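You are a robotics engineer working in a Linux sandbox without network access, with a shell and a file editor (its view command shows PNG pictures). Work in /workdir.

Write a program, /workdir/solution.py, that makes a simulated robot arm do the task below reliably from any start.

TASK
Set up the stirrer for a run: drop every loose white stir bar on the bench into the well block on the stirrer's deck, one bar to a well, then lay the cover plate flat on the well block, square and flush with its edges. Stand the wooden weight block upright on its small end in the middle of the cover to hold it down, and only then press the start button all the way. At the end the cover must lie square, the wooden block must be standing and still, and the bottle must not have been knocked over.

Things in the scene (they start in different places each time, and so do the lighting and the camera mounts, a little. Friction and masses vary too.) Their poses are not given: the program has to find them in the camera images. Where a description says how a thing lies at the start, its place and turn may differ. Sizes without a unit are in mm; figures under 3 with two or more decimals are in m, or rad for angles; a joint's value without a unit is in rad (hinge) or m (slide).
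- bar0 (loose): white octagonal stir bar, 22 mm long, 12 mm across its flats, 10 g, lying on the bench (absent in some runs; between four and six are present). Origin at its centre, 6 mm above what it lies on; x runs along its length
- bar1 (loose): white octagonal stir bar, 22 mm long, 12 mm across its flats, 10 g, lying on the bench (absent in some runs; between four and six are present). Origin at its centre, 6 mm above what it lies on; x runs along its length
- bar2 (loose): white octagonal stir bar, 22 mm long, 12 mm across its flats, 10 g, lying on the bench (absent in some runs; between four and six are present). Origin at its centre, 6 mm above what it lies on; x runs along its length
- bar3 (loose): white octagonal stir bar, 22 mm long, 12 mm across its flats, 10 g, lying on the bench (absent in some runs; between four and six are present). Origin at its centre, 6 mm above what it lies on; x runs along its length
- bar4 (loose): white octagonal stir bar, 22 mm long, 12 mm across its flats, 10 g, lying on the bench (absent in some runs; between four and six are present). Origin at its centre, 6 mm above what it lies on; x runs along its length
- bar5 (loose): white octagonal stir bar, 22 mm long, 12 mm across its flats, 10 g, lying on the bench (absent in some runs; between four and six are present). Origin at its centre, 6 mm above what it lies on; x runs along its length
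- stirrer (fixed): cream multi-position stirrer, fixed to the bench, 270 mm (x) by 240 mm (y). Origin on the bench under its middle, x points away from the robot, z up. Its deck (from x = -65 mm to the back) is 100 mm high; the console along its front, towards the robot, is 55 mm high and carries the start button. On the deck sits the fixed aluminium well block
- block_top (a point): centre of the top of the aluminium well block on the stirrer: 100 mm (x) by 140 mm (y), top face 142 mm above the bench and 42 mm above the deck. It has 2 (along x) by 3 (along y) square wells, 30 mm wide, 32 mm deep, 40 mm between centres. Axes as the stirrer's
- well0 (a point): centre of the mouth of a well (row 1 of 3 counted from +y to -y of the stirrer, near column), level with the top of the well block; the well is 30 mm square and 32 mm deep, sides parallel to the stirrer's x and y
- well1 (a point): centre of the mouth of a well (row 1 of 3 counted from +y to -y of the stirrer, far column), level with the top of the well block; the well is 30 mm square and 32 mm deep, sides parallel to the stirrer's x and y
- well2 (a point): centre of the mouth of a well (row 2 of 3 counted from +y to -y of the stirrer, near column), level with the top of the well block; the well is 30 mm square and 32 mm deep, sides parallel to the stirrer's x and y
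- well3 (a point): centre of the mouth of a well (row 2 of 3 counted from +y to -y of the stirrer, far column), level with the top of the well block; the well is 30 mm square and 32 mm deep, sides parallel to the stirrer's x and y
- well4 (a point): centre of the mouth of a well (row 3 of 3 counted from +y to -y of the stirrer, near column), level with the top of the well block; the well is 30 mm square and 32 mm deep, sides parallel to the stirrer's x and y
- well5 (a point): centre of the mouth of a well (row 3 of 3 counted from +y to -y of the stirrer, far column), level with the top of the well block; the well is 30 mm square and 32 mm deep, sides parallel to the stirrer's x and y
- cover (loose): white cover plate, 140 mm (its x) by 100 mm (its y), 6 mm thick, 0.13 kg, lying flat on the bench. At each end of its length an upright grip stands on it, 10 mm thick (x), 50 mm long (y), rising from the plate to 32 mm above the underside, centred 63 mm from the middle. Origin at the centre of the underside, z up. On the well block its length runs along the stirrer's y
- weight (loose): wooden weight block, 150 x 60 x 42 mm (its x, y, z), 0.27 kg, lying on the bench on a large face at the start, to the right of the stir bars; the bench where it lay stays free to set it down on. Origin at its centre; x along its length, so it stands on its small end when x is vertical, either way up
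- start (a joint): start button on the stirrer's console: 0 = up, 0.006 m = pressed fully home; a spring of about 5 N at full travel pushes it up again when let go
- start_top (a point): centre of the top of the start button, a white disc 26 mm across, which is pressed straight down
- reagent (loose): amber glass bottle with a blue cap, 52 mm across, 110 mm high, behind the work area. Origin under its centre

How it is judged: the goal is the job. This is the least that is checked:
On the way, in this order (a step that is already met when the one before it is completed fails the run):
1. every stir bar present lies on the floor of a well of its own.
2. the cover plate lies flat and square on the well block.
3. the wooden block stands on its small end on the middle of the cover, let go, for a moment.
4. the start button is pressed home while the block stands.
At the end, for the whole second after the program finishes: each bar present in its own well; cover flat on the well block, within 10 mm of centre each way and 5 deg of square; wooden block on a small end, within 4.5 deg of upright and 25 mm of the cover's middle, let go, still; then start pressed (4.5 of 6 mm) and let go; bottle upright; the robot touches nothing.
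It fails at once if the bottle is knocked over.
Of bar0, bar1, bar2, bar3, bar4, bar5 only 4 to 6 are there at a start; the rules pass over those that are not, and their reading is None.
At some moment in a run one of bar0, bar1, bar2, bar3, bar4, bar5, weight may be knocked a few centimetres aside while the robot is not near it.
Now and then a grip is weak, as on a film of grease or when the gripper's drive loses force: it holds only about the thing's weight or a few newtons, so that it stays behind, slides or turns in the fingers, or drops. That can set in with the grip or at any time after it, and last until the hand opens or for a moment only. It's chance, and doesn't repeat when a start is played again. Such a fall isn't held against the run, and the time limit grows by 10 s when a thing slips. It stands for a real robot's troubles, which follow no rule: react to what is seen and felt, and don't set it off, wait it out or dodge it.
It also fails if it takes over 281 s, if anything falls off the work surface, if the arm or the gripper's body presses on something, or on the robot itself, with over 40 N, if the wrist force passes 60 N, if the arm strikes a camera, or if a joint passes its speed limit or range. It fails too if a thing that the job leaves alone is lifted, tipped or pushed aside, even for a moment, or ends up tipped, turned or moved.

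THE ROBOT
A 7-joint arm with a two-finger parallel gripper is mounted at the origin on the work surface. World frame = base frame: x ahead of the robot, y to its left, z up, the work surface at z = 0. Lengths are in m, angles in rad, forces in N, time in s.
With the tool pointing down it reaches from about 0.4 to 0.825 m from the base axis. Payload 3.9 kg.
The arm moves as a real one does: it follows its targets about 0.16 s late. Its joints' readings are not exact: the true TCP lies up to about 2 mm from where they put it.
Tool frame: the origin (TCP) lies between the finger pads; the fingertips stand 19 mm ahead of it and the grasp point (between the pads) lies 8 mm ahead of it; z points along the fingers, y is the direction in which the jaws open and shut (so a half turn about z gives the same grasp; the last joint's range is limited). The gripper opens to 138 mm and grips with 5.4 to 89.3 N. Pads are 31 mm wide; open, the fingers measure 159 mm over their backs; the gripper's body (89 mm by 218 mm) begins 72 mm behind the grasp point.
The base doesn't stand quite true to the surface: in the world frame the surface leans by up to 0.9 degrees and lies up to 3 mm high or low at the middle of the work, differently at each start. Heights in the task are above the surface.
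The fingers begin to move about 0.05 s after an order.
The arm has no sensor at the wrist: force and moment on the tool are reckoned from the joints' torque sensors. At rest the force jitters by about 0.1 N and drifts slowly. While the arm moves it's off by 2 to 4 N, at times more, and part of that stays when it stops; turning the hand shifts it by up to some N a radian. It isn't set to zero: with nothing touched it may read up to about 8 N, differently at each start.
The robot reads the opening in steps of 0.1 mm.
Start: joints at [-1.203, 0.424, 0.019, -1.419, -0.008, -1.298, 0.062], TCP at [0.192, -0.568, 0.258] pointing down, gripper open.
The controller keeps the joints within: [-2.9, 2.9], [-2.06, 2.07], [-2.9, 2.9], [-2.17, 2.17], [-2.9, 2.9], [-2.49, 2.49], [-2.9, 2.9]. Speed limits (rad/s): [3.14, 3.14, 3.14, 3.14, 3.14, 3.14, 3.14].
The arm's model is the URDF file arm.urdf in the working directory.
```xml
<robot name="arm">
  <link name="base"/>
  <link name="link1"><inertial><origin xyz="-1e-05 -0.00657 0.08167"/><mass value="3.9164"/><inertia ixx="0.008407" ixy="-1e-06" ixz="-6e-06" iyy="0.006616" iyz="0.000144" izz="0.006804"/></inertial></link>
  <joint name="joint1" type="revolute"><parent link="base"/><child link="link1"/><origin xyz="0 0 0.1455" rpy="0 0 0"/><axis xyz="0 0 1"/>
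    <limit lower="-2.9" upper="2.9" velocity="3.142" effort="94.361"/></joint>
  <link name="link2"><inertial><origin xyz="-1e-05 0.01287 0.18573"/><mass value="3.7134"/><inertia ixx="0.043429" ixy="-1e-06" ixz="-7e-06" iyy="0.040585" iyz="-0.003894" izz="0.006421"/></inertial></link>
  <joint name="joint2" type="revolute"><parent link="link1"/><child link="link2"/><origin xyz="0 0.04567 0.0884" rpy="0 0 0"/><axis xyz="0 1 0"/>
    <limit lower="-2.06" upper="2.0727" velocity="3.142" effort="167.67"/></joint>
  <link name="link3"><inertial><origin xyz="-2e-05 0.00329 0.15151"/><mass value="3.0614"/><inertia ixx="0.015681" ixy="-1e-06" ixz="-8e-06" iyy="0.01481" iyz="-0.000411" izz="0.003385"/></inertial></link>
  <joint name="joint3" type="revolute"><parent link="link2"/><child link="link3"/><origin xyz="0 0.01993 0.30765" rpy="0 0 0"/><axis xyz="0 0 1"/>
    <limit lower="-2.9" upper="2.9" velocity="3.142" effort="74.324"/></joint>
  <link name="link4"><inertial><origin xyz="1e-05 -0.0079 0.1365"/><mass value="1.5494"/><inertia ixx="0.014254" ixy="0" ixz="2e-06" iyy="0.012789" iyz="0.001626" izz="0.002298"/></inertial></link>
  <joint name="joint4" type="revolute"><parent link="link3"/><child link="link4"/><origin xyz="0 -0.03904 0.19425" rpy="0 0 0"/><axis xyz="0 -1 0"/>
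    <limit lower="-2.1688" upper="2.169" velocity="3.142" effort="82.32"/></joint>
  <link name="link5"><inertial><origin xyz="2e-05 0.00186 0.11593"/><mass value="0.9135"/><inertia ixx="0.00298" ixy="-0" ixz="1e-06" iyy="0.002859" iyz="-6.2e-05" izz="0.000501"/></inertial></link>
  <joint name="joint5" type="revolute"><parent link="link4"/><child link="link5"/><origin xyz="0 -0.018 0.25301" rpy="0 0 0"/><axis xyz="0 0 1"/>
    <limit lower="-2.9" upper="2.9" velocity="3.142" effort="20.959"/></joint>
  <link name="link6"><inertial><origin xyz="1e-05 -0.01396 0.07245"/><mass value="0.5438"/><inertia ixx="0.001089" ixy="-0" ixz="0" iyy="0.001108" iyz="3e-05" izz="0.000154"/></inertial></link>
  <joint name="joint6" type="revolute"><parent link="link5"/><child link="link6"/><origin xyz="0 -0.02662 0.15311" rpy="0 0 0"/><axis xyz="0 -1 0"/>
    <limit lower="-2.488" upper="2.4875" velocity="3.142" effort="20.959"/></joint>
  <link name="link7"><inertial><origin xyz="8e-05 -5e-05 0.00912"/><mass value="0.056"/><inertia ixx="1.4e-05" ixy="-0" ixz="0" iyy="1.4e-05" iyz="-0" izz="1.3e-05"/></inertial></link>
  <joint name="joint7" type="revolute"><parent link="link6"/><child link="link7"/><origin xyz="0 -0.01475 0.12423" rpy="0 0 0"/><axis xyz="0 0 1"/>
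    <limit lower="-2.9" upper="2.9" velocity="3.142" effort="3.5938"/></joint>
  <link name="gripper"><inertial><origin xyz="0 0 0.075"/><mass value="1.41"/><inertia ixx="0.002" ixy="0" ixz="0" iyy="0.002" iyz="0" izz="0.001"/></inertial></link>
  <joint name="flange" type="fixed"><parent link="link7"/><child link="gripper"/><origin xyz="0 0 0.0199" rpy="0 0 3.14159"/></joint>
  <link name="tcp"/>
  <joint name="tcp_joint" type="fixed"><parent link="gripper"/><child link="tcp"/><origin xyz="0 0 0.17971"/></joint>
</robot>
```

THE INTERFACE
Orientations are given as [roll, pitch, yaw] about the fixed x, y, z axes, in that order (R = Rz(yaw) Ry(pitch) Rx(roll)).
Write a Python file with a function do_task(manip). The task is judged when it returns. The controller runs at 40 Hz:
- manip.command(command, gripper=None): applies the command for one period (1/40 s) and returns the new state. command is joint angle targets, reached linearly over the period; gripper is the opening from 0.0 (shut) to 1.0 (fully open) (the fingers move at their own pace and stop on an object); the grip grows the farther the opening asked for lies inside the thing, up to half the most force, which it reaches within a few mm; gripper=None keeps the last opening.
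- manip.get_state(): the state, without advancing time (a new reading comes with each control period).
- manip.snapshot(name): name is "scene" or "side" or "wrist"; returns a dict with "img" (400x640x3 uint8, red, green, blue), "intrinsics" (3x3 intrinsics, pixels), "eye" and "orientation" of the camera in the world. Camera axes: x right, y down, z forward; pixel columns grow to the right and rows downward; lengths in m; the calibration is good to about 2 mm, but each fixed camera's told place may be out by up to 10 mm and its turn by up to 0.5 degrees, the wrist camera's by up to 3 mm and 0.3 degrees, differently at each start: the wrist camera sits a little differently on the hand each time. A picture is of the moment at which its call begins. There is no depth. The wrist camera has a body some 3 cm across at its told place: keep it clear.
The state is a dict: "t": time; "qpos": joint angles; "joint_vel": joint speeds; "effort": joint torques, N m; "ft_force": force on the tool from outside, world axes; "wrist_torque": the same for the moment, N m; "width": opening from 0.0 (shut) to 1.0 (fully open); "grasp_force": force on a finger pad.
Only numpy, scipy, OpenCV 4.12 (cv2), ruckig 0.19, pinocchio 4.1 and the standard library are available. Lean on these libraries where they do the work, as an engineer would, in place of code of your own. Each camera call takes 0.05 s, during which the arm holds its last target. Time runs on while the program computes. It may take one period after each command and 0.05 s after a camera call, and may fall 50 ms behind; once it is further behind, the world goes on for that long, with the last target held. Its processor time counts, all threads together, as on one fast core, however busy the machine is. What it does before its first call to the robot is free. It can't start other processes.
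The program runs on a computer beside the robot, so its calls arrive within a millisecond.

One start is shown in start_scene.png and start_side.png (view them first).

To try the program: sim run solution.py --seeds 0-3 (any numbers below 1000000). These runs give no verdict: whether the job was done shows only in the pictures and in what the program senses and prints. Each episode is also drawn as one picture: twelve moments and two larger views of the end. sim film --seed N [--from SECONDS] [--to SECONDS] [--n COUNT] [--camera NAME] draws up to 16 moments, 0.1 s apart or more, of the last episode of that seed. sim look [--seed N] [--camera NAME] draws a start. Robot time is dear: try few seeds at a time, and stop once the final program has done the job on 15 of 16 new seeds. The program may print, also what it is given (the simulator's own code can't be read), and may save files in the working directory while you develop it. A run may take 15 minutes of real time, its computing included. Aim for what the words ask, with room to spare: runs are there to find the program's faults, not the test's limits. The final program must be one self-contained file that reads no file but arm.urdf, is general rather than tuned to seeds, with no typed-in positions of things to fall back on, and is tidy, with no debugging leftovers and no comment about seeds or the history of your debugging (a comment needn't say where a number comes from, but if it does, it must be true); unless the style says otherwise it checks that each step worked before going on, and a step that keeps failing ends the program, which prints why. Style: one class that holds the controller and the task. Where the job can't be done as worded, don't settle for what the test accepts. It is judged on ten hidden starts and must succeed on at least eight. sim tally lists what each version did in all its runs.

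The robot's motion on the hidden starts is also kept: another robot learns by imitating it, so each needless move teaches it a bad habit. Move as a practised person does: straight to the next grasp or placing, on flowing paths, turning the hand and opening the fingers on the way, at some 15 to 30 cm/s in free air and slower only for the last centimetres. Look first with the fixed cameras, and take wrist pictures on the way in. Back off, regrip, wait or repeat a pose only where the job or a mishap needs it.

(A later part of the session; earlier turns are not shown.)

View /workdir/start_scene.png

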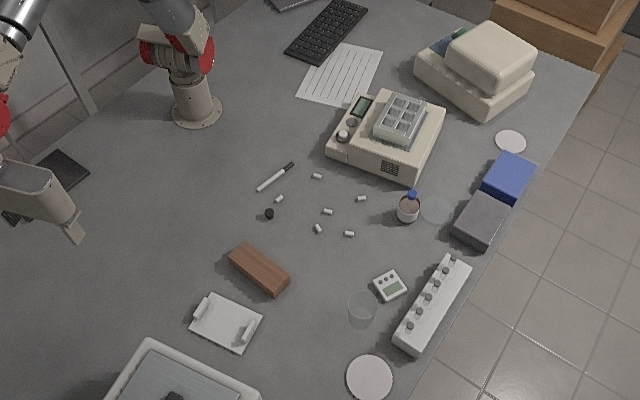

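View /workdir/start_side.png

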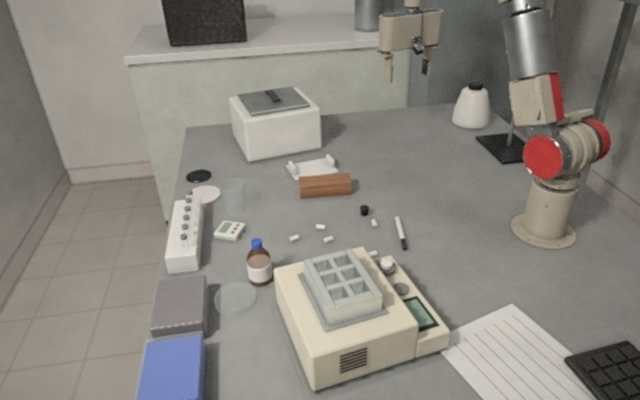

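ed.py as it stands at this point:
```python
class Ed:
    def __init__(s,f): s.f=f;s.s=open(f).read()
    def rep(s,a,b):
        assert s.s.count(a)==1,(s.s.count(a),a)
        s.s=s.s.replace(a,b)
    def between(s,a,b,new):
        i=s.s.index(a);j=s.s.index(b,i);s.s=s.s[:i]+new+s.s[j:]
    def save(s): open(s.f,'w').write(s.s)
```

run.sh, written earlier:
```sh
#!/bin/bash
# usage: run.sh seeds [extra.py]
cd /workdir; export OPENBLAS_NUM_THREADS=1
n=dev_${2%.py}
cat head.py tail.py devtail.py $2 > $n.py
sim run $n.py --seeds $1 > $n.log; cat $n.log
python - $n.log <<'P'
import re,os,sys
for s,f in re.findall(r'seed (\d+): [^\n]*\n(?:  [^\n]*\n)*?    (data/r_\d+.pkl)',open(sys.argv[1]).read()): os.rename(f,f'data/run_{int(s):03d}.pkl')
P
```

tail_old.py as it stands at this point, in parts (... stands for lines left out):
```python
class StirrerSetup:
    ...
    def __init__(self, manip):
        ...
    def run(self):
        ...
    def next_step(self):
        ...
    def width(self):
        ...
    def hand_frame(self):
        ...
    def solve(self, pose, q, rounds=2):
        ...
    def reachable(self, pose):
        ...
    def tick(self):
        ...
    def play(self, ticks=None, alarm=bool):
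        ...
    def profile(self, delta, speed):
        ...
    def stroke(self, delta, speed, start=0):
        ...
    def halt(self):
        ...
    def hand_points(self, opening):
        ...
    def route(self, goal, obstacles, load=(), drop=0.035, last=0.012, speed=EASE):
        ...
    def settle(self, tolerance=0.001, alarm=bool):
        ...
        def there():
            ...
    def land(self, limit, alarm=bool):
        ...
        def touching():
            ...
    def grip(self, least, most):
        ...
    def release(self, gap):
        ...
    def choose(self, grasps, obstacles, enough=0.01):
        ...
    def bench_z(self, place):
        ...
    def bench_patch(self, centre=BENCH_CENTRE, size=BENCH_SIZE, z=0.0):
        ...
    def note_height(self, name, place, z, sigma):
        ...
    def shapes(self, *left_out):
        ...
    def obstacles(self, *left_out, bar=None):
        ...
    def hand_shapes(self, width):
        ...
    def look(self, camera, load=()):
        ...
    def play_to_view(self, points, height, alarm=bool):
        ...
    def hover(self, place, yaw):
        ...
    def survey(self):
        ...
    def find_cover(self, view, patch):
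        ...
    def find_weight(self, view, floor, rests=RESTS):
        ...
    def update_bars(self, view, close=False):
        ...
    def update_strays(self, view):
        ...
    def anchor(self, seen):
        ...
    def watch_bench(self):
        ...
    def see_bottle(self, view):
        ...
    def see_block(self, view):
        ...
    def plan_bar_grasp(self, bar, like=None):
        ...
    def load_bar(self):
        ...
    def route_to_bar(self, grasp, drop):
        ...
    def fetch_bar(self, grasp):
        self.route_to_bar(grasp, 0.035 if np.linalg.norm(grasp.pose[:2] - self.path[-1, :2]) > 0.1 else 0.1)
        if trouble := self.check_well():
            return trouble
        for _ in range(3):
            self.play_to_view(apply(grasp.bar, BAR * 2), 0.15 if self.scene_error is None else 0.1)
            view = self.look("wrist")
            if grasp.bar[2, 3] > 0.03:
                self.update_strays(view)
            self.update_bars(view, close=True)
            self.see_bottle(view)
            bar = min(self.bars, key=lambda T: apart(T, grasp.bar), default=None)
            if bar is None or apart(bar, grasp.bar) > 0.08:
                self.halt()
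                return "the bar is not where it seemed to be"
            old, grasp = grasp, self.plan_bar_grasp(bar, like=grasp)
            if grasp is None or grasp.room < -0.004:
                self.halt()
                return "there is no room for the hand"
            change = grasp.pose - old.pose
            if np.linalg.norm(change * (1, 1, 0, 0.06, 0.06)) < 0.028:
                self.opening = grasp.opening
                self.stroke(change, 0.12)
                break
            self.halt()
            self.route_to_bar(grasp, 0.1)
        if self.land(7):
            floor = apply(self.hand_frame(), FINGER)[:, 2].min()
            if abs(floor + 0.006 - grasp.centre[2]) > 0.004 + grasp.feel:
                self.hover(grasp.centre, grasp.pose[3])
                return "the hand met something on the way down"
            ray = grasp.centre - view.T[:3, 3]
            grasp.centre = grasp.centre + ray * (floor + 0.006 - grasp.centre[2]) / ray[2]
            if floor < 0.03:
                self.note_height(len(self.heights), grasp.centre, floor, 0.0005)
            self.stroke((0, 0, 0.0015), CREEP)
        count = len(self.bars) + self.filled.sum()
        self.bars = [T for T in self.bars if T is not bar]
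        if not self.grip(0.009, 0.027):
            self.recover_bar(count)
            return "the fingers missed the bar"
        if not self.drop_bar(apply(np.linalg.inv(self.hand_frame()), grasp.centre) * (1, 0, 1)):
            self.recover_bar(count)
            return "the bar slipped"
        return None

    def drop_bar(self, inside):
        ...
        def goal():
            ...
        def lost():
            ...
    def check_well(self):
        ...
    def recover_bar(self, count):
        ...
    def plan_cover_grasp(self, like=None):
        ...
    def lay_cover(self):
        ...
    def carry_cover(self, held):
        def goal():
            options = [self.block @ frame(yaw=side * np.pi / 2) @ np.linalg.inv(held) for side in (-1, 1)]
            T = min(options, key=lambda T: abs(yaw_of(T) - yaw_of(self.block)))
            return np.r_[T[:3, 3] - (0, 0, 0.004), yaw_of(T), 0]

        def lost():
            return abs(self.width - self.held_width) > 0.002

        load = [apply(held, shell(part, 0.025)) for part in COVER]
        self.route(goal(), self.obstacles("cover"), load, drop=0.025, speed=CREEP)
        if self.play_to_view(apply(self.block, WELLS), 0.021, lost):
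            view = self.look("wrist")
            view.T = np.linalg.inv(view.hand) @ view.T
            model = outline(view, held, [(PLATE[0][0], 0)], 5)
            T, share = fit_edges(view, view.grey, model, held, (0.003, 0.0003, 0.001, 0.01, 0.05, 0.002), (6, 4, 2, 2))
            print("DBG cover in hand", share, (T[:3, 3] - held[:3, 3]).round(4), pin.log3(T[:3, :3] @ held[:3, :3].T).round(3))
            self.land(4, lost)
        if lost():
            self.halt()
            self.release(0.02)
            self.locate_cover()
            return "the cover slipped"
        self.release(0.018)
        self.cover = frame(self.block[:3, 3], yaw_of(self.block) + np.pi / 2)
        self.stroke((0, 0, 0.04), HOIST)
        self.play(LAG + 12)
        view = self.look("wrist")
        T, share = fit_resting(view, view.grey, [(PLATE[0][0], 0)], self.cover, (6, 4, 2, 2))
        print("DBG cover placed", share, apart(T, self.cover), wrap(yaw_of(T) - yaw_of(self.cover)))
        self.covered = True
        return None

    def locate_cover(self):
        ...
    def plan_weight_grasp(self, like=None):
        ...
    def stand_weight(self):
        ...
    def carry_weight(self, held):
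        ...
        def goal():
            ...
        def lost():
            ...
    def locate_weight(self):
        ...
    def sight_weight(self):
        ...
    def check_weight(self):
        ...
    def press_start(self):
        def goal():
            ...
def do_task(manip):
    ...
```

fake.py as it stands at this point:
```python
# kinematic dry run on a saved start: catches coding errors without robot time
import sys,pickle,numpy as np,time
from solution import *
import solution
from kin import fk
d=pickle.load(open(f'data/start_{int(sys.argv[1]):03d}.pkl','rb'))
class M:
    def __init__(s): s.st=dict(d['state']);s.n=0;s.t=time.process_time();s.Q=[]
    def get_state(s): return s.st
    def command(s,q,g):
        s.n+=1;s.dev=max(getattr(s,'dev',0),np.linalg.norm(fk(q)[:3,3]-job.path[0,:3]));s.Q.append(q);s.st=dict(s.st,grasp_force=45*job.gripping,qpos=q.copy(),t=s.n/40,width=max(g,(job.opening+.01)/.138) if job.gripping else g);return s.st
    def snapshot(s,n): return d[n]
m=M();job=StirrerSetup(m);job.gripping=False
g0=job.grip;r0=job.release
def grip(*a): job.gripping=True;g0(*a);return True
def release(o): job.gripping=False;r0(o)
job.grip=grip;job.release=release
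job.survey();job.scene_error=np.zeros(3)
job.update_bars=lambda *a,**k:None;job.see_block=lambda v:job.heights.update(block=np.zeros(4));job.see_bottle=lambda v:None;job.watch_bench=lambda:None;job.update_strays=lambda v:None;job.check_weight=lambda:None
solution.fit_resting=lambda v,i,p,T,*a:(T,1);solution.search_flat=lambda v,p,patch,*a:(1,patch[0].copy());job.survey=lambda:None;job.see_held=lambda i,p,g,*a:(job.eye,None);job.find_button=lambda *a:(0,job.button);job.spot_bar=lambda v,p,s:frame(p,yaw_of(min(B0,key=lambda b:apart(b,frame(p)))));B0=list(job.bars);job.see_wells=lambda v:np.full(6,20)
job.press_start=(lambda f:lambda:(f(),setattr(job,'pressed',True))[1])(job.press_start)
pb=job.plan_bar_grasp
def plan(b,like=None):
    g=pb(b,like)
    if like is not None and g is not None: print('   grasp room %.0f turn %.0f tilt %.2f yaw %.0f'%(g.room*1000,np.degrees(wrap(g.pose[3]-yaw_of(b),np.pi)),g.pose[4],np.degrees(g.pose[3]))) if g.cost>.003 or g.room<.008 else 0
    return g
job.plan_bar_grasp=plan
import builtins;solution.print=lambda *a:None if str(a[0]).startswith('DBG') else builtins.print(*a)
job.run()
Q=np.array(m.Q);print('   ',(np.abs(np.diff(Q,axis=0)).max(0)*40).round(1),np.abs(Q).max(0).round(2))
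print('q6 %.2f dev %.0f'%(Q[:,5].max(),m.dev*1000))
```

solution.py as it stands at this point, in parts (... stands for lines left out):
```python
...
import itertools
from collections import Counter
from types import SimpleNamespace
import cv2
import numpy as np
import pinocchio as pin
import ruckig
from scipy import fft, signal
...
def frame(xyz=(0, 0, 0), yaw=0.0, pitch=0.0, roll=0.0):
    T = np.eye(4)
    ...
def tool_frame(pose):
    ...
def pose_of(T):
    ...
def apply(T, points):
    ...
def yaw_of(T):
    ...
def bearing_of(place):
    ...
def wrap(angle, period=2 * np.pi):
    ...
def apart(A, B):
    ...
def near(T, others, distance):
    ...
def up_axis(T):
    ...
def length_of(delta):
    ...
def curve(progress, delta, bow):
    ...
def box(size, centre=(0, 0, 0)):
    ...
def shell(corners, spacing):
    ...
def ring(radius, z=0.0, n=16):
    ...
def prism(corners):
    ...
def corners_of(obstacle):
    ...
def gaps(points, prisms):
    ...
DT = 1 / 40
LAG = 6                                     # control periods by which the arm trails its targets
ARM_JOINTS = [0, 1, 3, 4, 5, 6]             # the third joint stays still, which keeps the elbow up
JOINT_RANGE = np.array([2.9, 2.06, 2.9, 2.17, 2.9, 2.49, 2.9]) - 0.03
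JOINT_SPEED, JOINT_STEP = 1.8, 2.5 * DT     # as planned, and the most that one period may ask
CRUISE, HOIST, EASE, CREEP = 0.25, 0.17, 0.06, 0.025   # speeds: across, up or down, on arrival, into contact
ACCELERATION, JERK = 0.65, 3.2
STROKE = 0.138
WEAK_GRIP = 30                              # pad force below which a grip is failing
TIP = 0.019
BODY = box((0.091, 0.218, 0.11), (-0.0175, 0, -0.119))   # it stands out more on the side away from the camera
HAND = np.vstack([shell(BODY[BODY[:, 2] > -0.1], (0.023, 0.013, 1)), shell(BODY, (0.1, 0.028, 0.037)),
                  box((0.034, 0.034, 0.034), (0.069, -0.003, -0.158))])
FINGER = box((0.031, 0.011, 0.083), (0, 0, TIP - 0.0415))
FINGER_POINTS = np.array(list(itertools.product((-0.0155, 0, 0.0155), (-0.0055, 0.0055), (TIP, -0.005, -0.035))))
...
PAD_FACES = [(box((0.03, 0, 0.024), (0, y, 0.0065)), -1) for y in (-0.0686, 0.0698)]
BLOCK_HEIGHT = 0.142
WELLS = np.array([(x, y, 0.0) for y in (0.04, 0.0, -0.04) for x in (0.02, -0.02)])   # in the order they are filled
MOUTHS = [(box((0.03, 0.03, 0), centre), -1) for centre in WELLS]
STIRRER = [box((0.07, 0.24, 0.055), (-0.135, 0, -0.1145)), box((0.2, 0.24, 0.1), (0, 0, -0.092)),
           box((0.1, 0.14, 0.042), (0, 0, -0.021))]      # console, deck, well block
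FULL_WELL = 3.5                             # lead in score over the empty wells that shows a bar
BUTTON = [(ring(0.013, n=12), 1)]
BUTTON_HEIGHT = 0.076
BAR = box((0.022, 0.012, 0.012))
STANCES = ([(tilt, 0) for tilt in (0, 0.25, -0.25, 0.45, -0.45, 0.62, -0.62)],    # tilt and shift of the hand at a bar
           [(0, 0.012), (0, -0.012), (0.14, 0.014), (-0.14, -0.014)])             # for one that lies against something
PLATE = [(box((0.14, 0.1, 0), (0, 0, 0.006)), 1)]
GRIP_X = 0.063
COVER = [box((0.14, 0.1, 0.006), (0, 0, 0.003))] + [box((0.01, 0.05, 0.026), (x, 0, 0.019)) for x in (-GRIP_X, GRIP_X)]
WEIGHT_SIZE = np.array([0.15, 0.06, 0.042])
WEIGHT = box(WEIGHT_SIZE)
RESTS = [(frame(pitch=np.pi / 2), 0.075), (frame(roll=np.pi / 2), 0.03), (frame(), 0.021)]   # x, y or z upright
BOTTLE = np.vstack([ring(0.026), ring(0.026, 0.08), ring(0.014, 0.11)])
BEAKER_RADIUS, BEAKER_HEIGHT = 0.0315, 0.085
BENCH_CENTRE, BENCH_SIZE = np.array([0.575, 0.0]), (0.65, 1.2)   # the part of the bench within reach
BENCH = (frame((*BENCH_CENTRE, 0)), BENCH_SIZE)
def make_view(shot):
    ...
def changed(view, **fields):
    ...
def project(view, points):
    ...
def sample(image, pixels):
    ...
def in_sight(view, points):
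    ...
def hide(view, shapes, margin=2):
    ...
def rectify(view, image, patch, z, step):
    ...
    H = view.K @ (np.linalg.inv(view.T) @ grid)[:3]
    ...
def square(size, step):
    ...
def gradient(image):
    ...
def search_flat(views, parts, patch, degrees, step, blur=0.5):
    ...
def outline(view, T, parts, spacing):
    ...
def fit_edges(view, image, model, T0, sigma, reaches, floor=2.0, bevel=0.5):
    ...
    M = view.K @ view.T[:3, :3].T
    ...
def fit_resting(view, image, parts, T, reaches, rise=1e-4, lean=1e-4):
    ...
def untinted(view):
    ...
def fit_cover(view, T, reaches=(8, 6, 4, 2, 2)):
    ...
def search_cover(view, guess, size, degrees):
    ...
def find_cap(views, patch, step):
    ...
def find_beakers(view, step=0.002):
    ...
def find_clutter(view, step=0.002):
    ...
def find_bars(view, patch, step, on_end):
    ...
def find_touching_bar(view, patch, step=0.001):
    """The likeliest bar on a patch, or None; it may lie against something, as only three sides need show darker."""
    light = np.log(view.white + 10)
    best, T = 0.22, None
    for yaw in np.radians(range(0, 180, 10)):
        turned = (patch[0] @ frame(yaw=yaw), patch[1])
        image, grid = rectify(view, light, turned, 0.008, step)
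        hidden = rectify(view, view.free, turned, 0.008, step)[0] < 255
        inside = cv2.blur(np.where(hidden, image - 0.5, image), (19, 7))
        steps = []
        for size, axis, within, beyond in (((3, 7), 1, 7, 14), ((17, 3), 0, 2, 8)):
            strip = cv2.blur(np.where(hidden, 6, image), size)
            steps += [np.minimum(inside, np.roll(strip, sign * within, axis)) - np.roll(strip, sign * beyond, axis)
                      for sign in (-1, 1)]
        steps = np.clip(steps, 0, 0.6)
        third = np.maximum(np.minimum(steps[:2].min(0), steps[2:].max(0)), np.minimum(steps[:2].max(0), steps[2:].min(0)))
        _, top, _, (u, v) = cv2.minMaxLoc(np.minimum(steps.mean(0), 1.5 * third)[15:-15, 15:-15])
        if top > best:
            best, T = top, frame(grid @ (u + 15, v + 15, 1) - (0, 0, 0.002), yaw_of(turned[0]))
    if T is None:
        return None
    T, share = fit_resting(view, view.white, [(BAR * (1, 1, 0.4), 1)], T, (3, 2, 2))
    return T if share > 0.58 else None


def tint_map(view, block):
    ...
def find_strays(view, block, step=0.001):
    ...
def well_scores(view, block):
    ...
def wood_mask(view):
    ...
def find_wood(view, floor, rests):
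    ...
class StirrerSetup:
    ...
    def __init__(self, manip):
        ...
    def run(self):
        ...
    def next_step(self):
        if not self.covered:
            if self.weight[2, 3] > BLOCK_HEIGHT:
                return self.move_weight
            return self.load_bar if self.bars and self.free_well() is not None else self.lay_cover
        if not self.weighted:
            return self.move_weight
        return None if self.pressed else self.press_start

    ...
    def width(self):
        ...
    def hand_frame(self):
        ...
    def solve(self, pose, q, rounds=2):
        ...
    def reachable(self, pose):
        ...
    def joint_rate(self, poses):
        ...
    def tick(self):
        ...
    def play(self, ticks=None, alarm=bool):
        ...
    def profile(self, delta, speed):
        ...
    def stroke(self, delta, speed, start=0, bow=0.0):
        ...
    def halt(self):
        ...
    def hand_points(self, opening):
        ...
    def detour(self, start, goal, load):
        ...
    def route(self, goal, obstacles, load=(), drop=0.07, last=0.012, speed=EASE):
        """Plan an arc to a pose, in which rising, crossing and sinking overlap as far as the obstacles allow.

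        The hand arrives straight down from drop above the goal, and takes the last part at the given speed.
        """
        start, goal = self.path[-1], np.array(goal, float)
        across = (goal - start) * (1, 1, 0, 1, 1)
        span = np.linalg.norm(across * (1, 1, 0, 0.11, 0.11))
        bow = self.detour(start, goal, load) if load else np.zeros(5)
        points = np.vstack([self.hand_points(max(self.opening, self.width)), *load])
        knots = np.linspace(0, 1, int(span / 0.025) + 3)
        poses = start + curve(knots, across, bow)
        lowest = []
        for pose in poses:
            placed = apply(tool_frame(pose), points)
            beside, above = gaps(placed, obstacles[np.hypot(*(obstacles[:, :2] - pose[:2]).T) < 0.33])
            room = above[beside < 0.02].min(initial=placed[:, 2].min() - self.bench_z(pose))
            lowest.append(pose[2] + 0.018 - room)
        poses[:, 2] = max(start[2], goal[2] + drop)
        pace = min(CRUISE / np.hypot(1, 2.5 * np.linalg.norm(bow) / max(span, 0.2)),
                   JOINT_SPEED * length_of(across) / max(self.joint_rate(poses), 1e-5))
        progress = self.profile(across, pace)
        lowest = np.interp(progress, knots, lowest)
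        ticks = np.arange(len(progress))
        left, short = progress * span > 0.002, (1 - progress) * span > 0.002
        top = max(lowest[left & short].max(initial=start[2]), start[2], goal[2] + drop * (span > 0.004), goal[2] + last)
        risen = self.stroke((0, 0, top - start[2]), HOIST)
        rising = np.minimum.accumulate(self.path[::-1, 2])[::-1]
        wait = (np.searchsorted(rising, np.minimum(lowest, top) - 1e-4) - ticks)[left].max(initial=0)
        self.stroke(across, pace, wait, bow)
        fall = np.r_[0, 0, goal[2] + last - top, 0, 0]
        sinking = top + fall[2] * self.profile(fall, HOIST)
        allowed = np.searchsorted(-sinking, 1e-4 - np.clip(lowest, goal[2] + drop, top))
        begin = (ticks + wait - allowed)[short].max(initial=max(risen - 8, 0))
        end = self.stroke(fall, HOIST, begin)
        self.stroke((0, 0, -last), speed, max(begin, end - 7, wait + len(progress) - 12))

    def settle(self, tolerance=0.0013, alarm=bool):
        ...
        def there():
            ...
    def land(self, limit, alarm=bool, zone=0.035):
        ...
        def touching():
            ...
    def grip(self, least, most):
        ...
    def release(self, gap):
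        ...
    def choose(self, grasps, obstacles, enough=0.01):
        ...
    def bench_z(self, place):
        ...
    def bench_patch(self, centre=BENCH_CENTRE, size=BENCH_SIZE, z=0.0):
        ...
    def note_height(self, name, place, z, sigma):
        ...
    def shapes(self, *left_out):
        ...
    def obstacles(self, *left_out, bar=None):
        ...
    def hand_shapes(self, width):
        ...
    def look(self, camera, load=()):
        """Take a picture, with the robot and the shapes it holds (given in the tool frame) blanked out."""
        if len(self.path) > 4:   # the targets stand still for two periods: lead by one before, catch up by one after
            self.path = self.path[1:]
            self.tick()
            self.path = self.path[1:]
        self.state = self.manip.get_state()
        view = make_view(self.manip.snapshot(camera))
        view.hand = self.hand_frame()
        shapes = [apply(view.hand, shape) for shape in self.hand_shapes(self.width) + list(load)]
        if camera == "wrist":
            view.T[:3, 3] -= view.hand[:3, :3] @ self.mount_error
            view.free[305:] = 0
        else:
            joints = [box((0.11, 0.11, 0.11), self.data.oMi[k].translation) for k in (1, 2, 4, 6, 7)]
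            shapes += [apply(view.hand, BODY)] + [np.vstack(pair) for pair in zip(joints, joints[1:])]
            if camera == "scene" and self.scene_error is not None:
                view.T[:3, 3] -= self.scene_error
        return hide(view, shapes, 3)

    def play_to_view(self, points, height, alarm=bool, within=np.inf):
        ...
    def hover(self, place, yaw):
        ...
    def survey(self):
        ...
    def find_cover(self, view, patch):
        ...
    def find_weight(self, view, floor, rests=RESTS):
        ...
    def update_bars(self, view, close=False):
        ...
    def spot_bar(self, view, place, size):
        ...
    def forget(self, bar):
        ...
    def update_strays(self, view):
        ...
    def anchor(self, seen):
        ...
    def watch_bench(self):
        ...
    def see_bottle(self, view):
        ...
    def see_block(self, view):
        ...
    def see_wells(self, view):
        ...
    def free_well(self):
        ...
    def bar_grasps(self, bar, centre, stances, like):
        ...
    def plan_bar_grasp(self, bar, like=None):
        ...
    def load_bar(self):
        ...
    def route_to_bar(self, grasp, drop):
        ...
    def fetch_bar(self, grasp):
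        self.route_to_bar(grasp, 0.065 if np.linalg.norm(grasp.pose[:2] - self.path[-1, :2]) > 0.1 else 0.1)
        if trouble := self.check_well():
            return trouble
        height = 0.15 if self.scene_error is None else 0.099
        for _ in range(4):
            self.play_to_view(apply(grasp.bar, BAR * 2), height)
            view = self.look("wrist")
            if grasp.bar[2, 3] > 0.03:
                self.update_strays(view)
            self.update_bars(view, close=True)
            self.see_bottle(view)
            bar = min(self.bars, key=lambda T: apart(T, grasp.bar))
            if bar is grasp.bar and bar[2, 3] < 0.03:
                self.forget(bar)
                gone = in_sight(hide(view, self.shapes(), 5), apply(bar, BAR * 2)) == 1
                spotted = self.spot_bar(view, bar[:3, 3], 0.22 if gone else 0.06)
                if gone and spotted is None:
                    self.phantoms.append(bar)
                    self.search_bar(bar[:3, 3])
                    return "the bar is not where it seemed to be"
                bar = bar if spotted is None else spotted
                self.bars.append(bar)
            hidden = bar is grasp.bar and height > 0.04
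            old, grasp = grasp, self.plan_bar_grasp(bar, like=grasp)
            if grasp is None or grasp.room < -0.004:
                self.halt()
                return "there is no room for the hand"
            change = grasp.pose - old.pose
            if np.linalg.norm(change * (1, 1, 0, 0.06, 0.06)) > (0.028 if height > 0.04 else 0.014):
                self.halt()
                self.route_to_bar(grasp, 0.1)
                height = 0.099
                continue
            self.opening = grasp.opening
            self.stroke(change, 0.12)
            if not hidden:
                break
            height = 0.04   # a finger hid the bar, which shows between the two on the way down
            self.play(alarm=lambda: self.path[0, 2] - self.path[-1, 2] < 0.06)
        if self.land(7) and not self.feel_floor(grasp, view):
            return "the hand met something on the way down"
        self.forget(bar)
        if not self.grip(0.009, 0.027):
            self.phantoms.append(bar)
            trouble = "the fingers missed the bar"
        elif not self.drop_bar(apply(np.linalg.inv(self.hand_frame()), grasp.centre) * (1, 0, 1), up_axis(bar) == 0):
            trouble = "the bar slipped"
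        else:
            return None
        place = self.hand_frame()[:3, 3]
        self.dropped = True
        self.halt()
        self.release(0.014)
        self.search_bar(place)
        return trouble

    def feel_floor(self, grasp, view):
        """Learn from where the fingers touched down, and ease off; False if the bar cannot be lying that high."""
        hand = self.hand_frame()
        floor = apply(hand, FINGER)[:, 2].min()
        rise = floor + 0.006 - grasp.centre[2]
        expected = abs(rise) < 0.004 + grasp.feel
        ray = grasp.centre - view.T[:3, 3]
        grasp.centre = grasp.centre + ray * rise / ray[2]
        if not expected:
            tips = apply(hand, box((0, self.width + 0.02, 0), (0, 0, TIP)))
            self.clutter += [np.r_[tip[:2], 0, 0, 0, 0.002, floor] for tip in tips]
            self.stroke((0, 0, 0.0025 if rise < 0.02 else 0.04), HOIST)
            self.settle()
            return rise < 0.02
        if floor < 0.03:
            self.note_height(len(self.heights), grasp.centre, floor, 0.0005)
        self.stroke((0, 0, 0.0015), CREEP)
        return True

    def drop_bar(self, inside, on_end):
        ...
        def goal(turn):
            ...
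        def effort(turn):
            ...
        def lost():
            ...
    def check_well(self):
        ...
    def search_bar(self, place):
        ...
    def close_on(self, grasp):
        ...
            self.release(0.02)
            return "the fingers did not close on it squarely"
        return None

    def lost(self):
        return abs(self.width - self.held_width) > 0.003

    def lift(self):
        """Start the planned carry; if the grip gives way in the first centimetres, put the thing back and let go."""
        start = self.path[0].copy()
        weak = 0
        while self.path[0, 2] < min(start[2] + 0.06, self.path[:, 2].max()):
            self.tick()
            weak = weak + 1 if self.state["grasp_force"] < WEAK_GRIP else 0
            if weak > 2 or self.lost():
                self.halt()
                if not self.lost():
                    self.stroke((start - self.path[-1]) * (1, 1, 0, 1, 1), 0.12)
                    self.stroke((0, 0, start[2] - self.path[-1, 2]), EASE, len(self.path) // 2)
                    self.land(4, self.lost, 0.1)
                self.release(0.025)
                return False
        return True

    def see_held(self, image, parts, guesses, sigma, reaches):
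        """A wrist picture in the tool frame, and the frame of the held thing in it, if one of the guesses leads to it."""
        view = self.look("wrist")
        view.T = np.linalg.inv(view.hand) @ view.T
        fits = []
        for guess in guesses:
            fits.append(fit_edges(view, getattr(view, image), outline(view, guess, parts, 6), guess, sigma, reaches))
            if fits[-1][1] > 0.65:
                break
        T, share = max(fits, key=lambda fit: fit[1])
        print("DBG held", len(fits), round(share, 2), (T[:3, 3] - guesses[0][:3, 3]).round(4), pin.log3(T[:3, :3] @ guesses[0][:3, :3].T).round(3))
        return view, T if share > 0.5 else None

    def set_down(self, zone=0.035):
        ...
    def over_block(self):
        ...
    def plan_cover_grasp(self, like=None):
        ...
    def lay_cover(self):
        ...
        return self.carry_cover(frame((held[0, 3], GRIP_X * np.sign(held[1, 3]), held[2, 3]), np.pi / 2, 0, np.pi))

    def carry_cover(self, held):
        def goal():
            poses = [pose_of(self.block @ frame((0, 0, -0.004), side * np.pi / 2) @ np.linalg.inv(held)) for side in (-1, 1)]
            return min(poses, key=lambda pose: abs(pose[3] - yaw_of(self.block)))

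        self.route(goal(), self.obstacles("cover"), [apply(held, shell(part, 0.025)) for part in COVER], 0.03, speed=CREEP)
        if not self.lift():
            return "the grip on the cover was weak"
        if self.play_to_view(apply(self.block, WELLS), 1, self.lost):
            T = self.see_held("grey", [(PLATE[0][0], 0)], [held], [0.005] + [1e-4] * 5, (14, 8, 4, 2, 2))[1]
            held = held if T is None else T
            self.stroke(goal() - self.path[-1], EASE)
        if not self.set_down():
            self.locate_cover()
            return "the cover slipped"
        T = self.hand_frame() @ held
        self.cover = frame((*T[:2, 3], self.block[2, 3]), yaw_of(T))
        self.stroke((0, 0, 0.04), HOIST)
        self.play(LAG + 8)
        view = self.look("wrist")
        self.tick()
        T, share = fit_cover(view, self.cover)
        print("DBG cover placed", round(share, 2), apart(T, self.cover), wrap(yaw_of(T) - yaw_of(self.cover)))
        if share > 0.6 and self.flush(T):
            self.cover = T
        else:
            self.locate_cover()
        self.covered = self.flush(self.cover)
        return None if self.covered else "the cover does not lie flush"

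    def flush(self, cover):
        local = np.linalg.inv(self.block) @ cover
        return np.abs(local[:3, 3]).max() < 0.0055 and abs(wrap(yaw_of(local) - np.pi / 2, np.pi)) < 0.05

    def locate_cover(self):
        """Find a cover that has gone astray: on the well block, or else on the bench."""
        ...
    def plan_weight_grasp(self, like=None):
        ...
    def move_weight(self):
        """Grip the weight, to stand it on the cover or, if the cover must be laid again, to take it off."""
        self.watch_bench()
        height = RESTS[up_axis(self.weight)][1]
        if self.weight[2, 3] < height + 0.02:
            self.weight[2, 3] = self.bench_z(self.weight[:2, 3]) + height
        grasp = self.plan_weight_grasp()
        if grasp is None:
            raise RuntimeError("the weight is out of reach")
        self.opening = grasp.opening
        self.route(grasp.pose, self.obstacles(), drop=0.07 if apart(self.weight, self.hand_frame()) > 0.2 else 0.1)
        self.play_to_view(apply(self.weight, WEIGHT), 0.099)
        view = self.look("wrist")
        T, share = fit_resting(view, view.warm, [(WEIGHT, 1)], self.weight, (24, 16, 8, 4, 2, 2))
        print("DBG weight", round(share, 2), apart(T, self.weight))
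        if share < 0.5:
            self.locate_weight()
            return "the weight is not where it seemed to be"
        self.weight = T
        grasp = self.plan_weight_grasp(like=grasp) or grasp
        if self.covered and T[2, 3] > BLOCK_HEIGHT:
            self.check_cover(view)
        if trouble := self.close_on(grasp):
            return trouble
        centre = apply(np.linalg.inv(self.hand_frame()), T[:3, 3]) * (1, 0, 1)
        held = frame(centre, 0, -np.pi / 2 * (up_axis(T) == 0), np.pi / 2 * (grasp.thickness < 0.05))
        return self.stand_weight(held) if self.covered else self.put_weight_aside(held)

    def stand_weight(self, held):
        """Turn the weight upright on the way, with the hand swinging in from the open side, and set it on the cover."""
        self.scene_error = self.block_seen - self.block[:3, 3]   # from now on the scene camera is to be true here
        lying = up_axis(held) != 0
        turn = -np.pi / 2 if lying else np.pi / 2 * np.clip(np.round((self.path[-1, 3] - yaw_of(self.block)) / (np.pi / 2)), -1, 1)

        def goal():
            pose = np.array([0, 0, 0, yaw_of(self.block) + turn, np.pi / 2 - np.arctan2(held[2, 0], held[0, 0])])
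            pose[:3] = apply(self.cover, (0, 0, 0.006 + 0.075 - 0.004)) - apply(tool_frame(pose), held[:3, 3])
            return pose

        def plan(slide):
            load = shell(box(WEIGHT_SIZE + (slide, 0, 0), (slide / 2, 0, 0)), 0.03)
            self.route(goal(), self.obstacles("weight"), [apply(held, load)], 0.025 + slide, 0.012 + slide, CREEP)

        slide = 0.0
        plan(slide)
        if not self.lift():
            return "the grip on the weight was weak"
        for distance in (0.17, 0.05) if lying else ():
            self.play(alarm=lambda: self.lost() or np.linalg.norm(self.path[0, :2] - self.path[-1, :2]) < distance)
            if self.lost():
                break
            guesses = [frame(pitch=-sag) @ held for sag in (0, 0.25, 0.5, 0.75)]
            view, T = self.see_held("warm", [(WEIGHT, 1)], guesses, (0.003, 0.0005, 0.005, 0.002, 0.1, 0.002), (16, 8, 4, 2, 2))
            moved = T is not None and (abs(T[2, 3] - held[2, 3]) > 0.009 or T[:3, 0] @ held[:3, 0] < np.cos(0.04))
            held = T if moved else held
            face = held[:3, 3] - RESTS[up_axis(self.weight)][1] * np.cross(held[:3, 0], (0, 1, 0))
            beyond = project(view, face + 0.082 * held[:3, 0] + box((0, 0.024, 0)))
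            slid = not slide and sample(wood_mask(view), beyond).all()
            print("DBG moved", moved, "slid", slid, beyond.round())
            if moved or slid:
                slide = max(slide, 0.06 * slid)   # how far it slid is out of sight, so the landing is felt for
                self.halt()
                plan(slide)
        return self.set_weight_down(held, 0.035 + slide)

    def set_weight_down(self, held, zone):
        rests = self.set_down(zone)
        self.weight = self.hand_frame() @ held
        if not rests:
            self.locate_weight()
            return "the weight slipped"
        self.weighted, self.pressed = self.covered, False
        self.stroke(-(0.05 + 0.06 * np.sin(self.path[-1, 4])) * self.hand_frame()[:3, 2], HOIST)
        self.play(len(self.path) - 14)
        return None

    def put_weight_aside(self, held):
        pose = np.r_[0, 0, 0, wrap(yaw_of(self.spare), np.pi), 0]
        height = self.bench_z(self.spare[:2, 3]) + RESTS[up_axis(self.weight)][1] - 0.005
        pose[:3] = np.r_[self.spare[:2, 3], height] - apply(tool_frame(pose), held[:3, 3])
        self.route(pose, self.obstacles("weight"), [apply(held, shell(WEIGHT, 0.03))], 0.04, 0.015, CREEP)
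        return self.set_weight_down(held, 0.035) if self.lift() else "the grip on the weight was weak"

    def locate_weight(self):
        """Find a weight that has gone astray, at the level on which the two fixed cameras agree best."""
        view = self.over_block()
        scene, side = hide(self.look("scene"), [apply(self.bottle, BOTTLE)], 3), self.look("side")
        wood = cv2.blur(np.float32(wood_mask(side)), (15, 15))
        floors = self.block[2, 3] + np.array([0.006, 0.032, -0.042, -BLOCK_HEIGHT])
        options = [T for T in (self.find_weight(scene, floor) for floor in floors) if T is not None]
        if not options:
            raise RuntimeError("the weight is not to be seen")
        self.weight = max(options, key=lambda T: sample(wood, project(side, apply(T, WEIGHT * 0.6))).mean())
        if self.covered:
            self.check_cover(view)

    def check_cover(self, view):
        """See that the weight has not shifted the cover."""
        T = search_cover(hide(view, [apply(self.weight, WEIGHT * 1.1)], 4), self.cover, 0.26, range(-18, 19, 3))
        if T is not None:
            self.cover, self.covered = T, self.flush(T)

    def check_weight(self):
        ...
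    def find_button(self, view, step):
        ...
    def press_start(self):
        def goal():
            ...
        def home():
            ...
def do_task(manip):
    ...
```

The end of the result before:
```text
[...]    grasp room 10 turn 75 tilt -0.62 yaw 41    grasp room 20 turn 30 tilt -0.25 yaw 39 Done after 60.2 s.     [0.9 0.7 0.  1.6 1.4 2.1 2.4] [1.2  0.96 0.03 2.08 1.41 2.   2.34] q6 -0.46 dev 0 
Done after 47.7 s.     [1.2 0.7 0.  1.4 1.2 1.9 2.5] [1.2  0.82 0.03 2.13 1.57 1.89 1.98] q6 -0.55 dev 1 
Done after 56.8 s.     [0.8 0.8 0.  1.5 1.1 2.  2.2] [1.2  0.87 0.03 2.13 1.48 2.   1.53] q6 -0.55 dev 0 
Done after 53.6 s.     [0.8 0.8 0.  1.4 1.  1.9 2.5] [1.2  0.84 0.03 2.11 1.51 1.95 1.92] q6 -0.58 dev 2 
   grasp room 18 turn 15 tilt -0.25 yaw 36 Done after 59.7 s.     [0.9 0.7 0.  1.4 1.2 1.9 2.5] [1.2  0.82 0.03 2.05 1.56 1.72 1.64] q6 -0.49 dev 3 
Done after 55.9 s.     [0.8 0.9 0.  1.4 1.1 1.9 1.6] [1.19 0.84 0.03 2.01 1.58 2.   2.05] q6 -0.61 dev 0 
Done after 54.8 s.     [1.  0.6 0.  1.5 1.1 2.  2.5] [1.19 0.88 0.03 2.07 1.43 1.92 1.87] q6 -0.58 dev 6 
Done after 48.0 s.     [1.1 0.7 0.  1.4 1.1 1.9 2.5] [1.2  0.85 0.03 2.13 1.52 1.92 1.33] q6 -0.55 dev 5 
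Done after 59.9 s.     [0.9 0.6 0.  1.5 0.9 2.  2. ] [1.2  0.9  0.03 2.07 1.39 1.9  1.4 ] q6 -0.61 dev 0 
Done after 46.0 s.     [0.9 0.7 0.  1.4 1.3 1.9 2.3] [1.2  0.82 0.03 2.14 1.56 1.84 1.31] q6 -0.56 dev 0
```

```bash
cd /workdir && python - <<'E'
from ed import Ed
e=Ed('tail.py')
e.rep("goal[2] + drop * (span > 0.004), goal[2] + last)","goal[2] + drop, goal[2] + last)")
e.between("    def lift(self):","    def see_held",'''    def lift(self, plan):
        """Plan and start a carry. If the grip gives way early on, put the thing back and grip again; False if it is lost."""
        start, thickness = self.path[-1].copy(), self.held_width
        for _ in range(3):
            plan()
            height, weak = min(start[2] + 0.06, self.path[:, 2].max() - 0.001), 0
            while weak < 3 and not self.lost():
                if self.path[0, 2] > height:
                    return True
                self.tick()
                weak = weak + 1 if self.state["grasp_force"] < WEAK_GRIP else 0
            self.halt()
            if self.lost():
                break
            print(f"{self.state['t']:.1f} s: the grip is weak, gripping again")
            self.stroke(start - self.path[-1], EASE)
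            self.land(4, self.lost, 0.1)
            self.release(0.012)
            self.stroke(start - self.path[-1], EASE)
            self.settle()
            if not self.grip(thickness - 0.003, thickness + 0.003):
                break
        self.release(0.025)
        return False

''')
e.between('''        self.route(goal(), self.obstacles("cover"), [apply''',"        if self.play_to_view(apply(self.block, WELLS), 1,",'''        load = [apply(held, shell(part, 0.025)) for part in COVER]
        if not self.lift(lambda: self.route(goal(), self.obstacles("cover"), load, 0.03, speed=CREEP)):
            return "the cover stayed behind"
''')
e.rep("        def plan(slide):\n","        def plan():\n")
e.rep('''        plan(slide)
        if not self.lift():
            return "the grip on the weight was weak"
''','''        if not self.lift(plan):
            return "the weight stayed behind"
''')
e.rep("                plan(slide)\n","                plan()\n")
e.between('''        self.route(pose, self.obstacles("weight"), [apply''',"    def locate_weight",'''        load = [apply(held, shell(WEIGHT, 0.03))]
        if not self.lift(lambda: self.route(pose, self.obstacles("weight"), load, 0.04, 0.015, CREEP)):
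            return "the weight stayed behind"
        return self.set_weight_down(held, 0.035)

''')
e.between("        self.stroke(-(0.05 + 0.06","        return None\n\n    def put_weight",'''        hand = self.hand_frame()
        self.stroke(-(0.07 + 0.04 * np.sin(self.path[-1, 4])) * hand[:3, 2], HOIST)
        self.play(alarm=lambda: np.linalg.norm(self.hand_frame()[:3, 3] - hand[:3, 3]) > 0.036)
''')
e.between("        T, share = fit_resting(view, view.warm, [(WEIGHT, 1)], self.weight,","        if self.covered and T[2, 3] > BLOCK",'''        guesses = [self.weight, find_wood(view, self.weight[2, 3] - rest[1], [rest])[1]]
        T, share = max((fit_resting(view, view.warm, [(WEIGHT, 1)], T, (24, 16, 8, 4, 2, 2)) for T in guesses if T is not None),
                       key=lambda fit: fit[1])
        print("DBG weight", round(share, 2), apart(T, self.weight))
        if share < 0.5:
            self.locate_weight()
            return "the weight is not where it seemed to be"
        self.weight, old = T, grasp
        grasp = self.plan_weight_grasp(like=grasp) or grasp
        if length_of(grasp.pose - old.pose) > 0.04:
            self.halt()
            return "the weight has moved"
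''')
e.rep('''        height = RESTS[up_axis(self.weight)][1]
        if self.weight[2, 3] < height + 0.02:
            self.weight[2, 3] = self.bench_z(self.weight[:2, 3]) + height
''','''        rest = RESTS[up_axis(self.weight)]
        if self.weight[2, 3] < rest[1] + 0.02:
            self.weight[2, 3] = self.bench_z(self.weight[:2, 3]) + rest[1]
''')
e.rep("    def flush(self, cover):","    def flush(self, cover, tolerance=0.0055):")
e.rep(".max() < 0.0055 and abs(wrap(yaw_of(local) - np.pi / 2, np.pi)) < 0.05",".max() < tolerance and abs(wrap(yaw_of(local) - np.pi / 2, np.pi)) < 9 * tolerance")
e.rep("self.cover, self.covered = T, self.flush(T)\n","self.cover, self.covered = T, self.flush(T, 0.007)\n")
e.rep('''            bar = min(self.bars, key=lambda T: apart(T, grasp.bar))
''','''            bar = min(self.bars, key=lambda T: apart(T, grasp.bar), default=None)
            if bar is None:
                self.halt()
                return "no bar is there"
''')
e.save()
E
(cat inj.txt; cat <<'E'
HOOK = Inject([('stand_weight', lambda j, p: p[1] > -0.3 and j.path[0, 4] > 0.9, 3, 0.001)])
E
) > ic.py
(cat inj.txt; cat <<'E'
HOOK = Inject([('stand_weight', lambda j, p: j.path[0, 4] > 0.25, 3, 0.001)])
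E
) > ib.py
cat > id.py <<'E'

_cw, _cc, _once = StirrerSetup.check_weight, StirrerSetup.check_cover, [1, 1]
def cw(self):
    if _once[0]:
        _once[0] = 0; self.halt(); self.weighted = False; return 'FAKE knock'
    return _cw(self)
def cc(self, view):
    _cc(self, view)
    if _once[1]:
        _once[1] = 0; self.covered = False; print('FAKE shifted cover')
StirrerSetup.check_weight, StirrerSetup.check_cover = cw, cc
E
(cat inj.txt; cat <<'E'
HOOK = Inject([('stand_weight', lambda j, p: p[1] > -0.13, 14, 0.006)])
E
) > ie.py
export OPENBLAS_NUM_THREADS=1; cat head.py tail.py > solution.py; sed -i 's/solution.fit_resting=/solution.find_wood=lambda *a:(0,None);solution.fit_resting=/' fake.py; python fake.py 3
./run.sh 118 ic.py > a.log & ./run.sh 119 ib.py > b.log & ./run.sh 120 id.py > c.log & ./run.sh 121 ie.py > d.log; wait; cat a.log b.log c.log d.log | grep -v "^     \["
```

```text
   grasp room 17 turn -15 tilt 0.00 yaw 117
Done after 53.2 s.
    [0.9 0.6 0.  1.5 1.  2.  2.4] [1.2  0.86 0.03 2.14 1.39 1.96 1.97]
q6 -0.54 dev 0
seed 118: stopped at 9.27 s: the force at the wrist passed 60 N (9.27 s, 0.07 s of it while the program computed)
  peaks (forces smoothed over 0.04 s; joint_speed as a share of its limit): {'wrist_N': 62.01, 'joint_speed': 0.63}
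seed 118 drawn, picture: /workdir/pics/film_62_118.png
1 run
seed 119: ran (53.16 s, 0.38 s of it while the program computed)
  peaks (forces smoothed over 0.04 s; joint_speed as a share of its limit): {'wrist_N': 16.91, 'joint_speed': 0.49}
  printed:
    DBG search cover 0.65 0.76 0.005152152988048404
    DBG held 1 0.61 [-0.0014  0.0001  0.    ] [-0. -0.  0.]
    DBG cover placed 0.88 0.002079700673728562 -0.005382065323494167
    DBG weight 0.74 0.002542849839166213
    INJECT stand_weight 43.0
    DBG held 1 0.93 [0.005  0.0004 0.0214] [ 0.    -0.157  0.001]
    DBG moved True slid False [[304.  35.]
    DBG held 1 0.98 [ 0.0015 -0.0001  0.0066] [0.    0.121 0.   ]
    DBG moved True slid False [[303.  34.]
    DBG button 0.75 [-0.1325 -0.0755 -0.066 ] 0.0014018400680380278
    DBG standing 0.0021514256595820493 1.0
    DBG press True 0.005966956246380578
    DBG standing 0.0022672017612652374 1.0
    Done after 51.4 s.
    plane [-0.0011  0.0012  0.0034] 2 filled 4 [5.9, 5.7, 7.6, 4.6, 0.0, 0.0]
    weak [(6.6, 22, 19)] slow []
    data/r_1799224418751643633.pkl
seed 119 drawn, picture: /workdir/pics/film_65_119.png
1 run
seed 120: ran (78.94 s, 0.14 s of it while the program computed)
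  peaks (forces smoothed over 0.04 s; joint_speed as a share of its limit): {'wrist_N': 20.18, 'joint_speed': 0.41}
  printed:
    DBG search cover 0.52 0.85 0.016642265682742054
    DBG held 1 0.67 [-0.0027  0.      0.    ] [-0.  0.  0.]
    DBG cover placed 0.73 0.005311151158788013 -0.008958392177592422
    DBG search cover 0.68 0.99 0.003221802788572925
    DBG weight 0.76 0.0040469929773315665
    DBG held 1 0.94 [-0.0011  0.      0.0049] [0.    0.003 0.   ]
    DBG moved False slid False [[291.  28.]
    DBG held 1 0.96 [-0.0014  0.      0.0041] [ 0.    -0.012  0.   ]
    DBG moved False slid False [[291.  28.]
    DBG button 0.73 [-0.1315 -0.0765 -0.066 ] 0.0016085349791516324
    49.2 s, press_start: FAKE knock
    DBG weight 0.57 0.0034783068344024807
    DBG search cover 0.38 0.25 0.03437405311821778
    FAKE shifted cover
    DBG search cover 0.5 0.87 0.005216555515255326
    61.6 s: the grip is weak, gripping again
    DBG held 1 0.81 [ 0.0016 -0.     -0.    ] [0. 0. 0.]
    DBG cover placed 0.78 0.0026800655879930363 -0.006519723610724615
    DBG weight 0.57 0.009054685640966438
    DBG button 0.68 [-0.1325 -0.0765 -0.066 ] 0.0009999999999998211
    DBG standing 0.0023323877881267973 1.0
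    DBG press True 0.005980006074964267
    DBG standing 0.00218663089872279 1.0
    Done after 77.4 s.
    plane [-0.0028 -0.0017 -0.0063] 2 filled 4 [14.3, 12.8, 13.0, 19.5, 0.0, 0.0]
    weak [(5.0, 12, 33), (61.5, 10, 33)] slow []
    data/r_1799224449887367699.pkl
seed 120 drawn, picture: /workdir/pics/film_63_120.png
1 run
seed 121: ran (78.69 s, 0.19 s of it while the program computed)
  peaks (forces smoothed over 0.04 s; joint_speed as a share of its limit): {'wrist_N': 13.11, 'joint_speed': 0.35}
  printed:
    DBG search cover 0.51 0.9 0.0020361845543665825
    DBG held 1 0.75 [-0.0005 -0.      0.    ] [-0. -0. -0.]
    DBG cover placed 0.95 0.0007798620859927076 0.0005192800854700863
    DBG weight 0.84 0.0014834617427625866
    DBG held 1 0.92 [0.0004 0.0007 0.0067] [ 0.    -0.024  0.   ]
    DBG moved False slid False [[301.  23.]
    INJECT stand_weight 42.2
    DBG search cover 0.66 0.93 0.029694638669322773
    46.2 s, move_weight: the weight slipped
    DBG search cover 0.65 0.95 0.0005683486081726176
    DBG held 1 0.78 [-0.001  0.     0.   ] [-0. -0. -0.]
    DBG cover placed 0.98 0.0016409783305577877 -0.0005918800595621221
    DBG weight 0.5 0.007885521746426124
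    54.4 s, move_weight: the fingers did not close on it squarely
    DBG weight 0.42 0.0022160414938555482
    DBG search cover 0.66 0.99 0.00021752742708162453
    56.9 s, move_weight: the weight is not where it seemed to be
    DBG weight 0.71 0.0023120710269022393
    60.1 s, move_weight: the fingers did not close on it squarely
    DBG weight 0.56 0.0030860608359064767
    62.8 s, move_weight: the fingers did not close on it squarely
    DBG weight 0.36 6.369724169909728e-05
    DBG search cover 0.66 0.93 2.5948204799033773e-05
    65.3 s, move_weight: the weight is not where it seemed to be
    DBG weight 0.77 0.0028740837031101894
    68.9 s, move_weight: the fingers did not close on it squarely
    DBG weight 0.64 0.00420546578091732
    71.5 s, move_weight: the fingers did not close on it squarely
    DBG weight 0.36 0.0023959307357144808
    DBG search cover 0.66 0.99 0.00013239863969583405
    74.1 s, move_weight: the weight is not where it seemed to be
    DBG weight 0.71 0.001213448201954812
    77.1 s, move_weight: the fingers did not close on it squarely
    Traceback (most recent call last):
      File "/workdir/dev_ie.py", line 1554, in do_task
        job.run()
        ~~~~~~~^^
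      File "/workdir/dev_ie.py", line 546, in run
        raise RuntimeError(f"{step.__name__} keeps failing: {trouble}")
    RuntimeError: move_weight keeps failing: the fingers did not close on it squarely
    
    plane [-0.0004  0.0005  0.002 ] 2 filled 4 [11.6, 9.9, 14.2, 11.3, 0.0, 0.0]
    weak [] slow [(46.3, 'locate_weight', 80, 7, 1)]
    data/r_1799224456745670970.pkl
seed 121 drawn, picture: /workdir/pics/film_64_121.png
1 run
```

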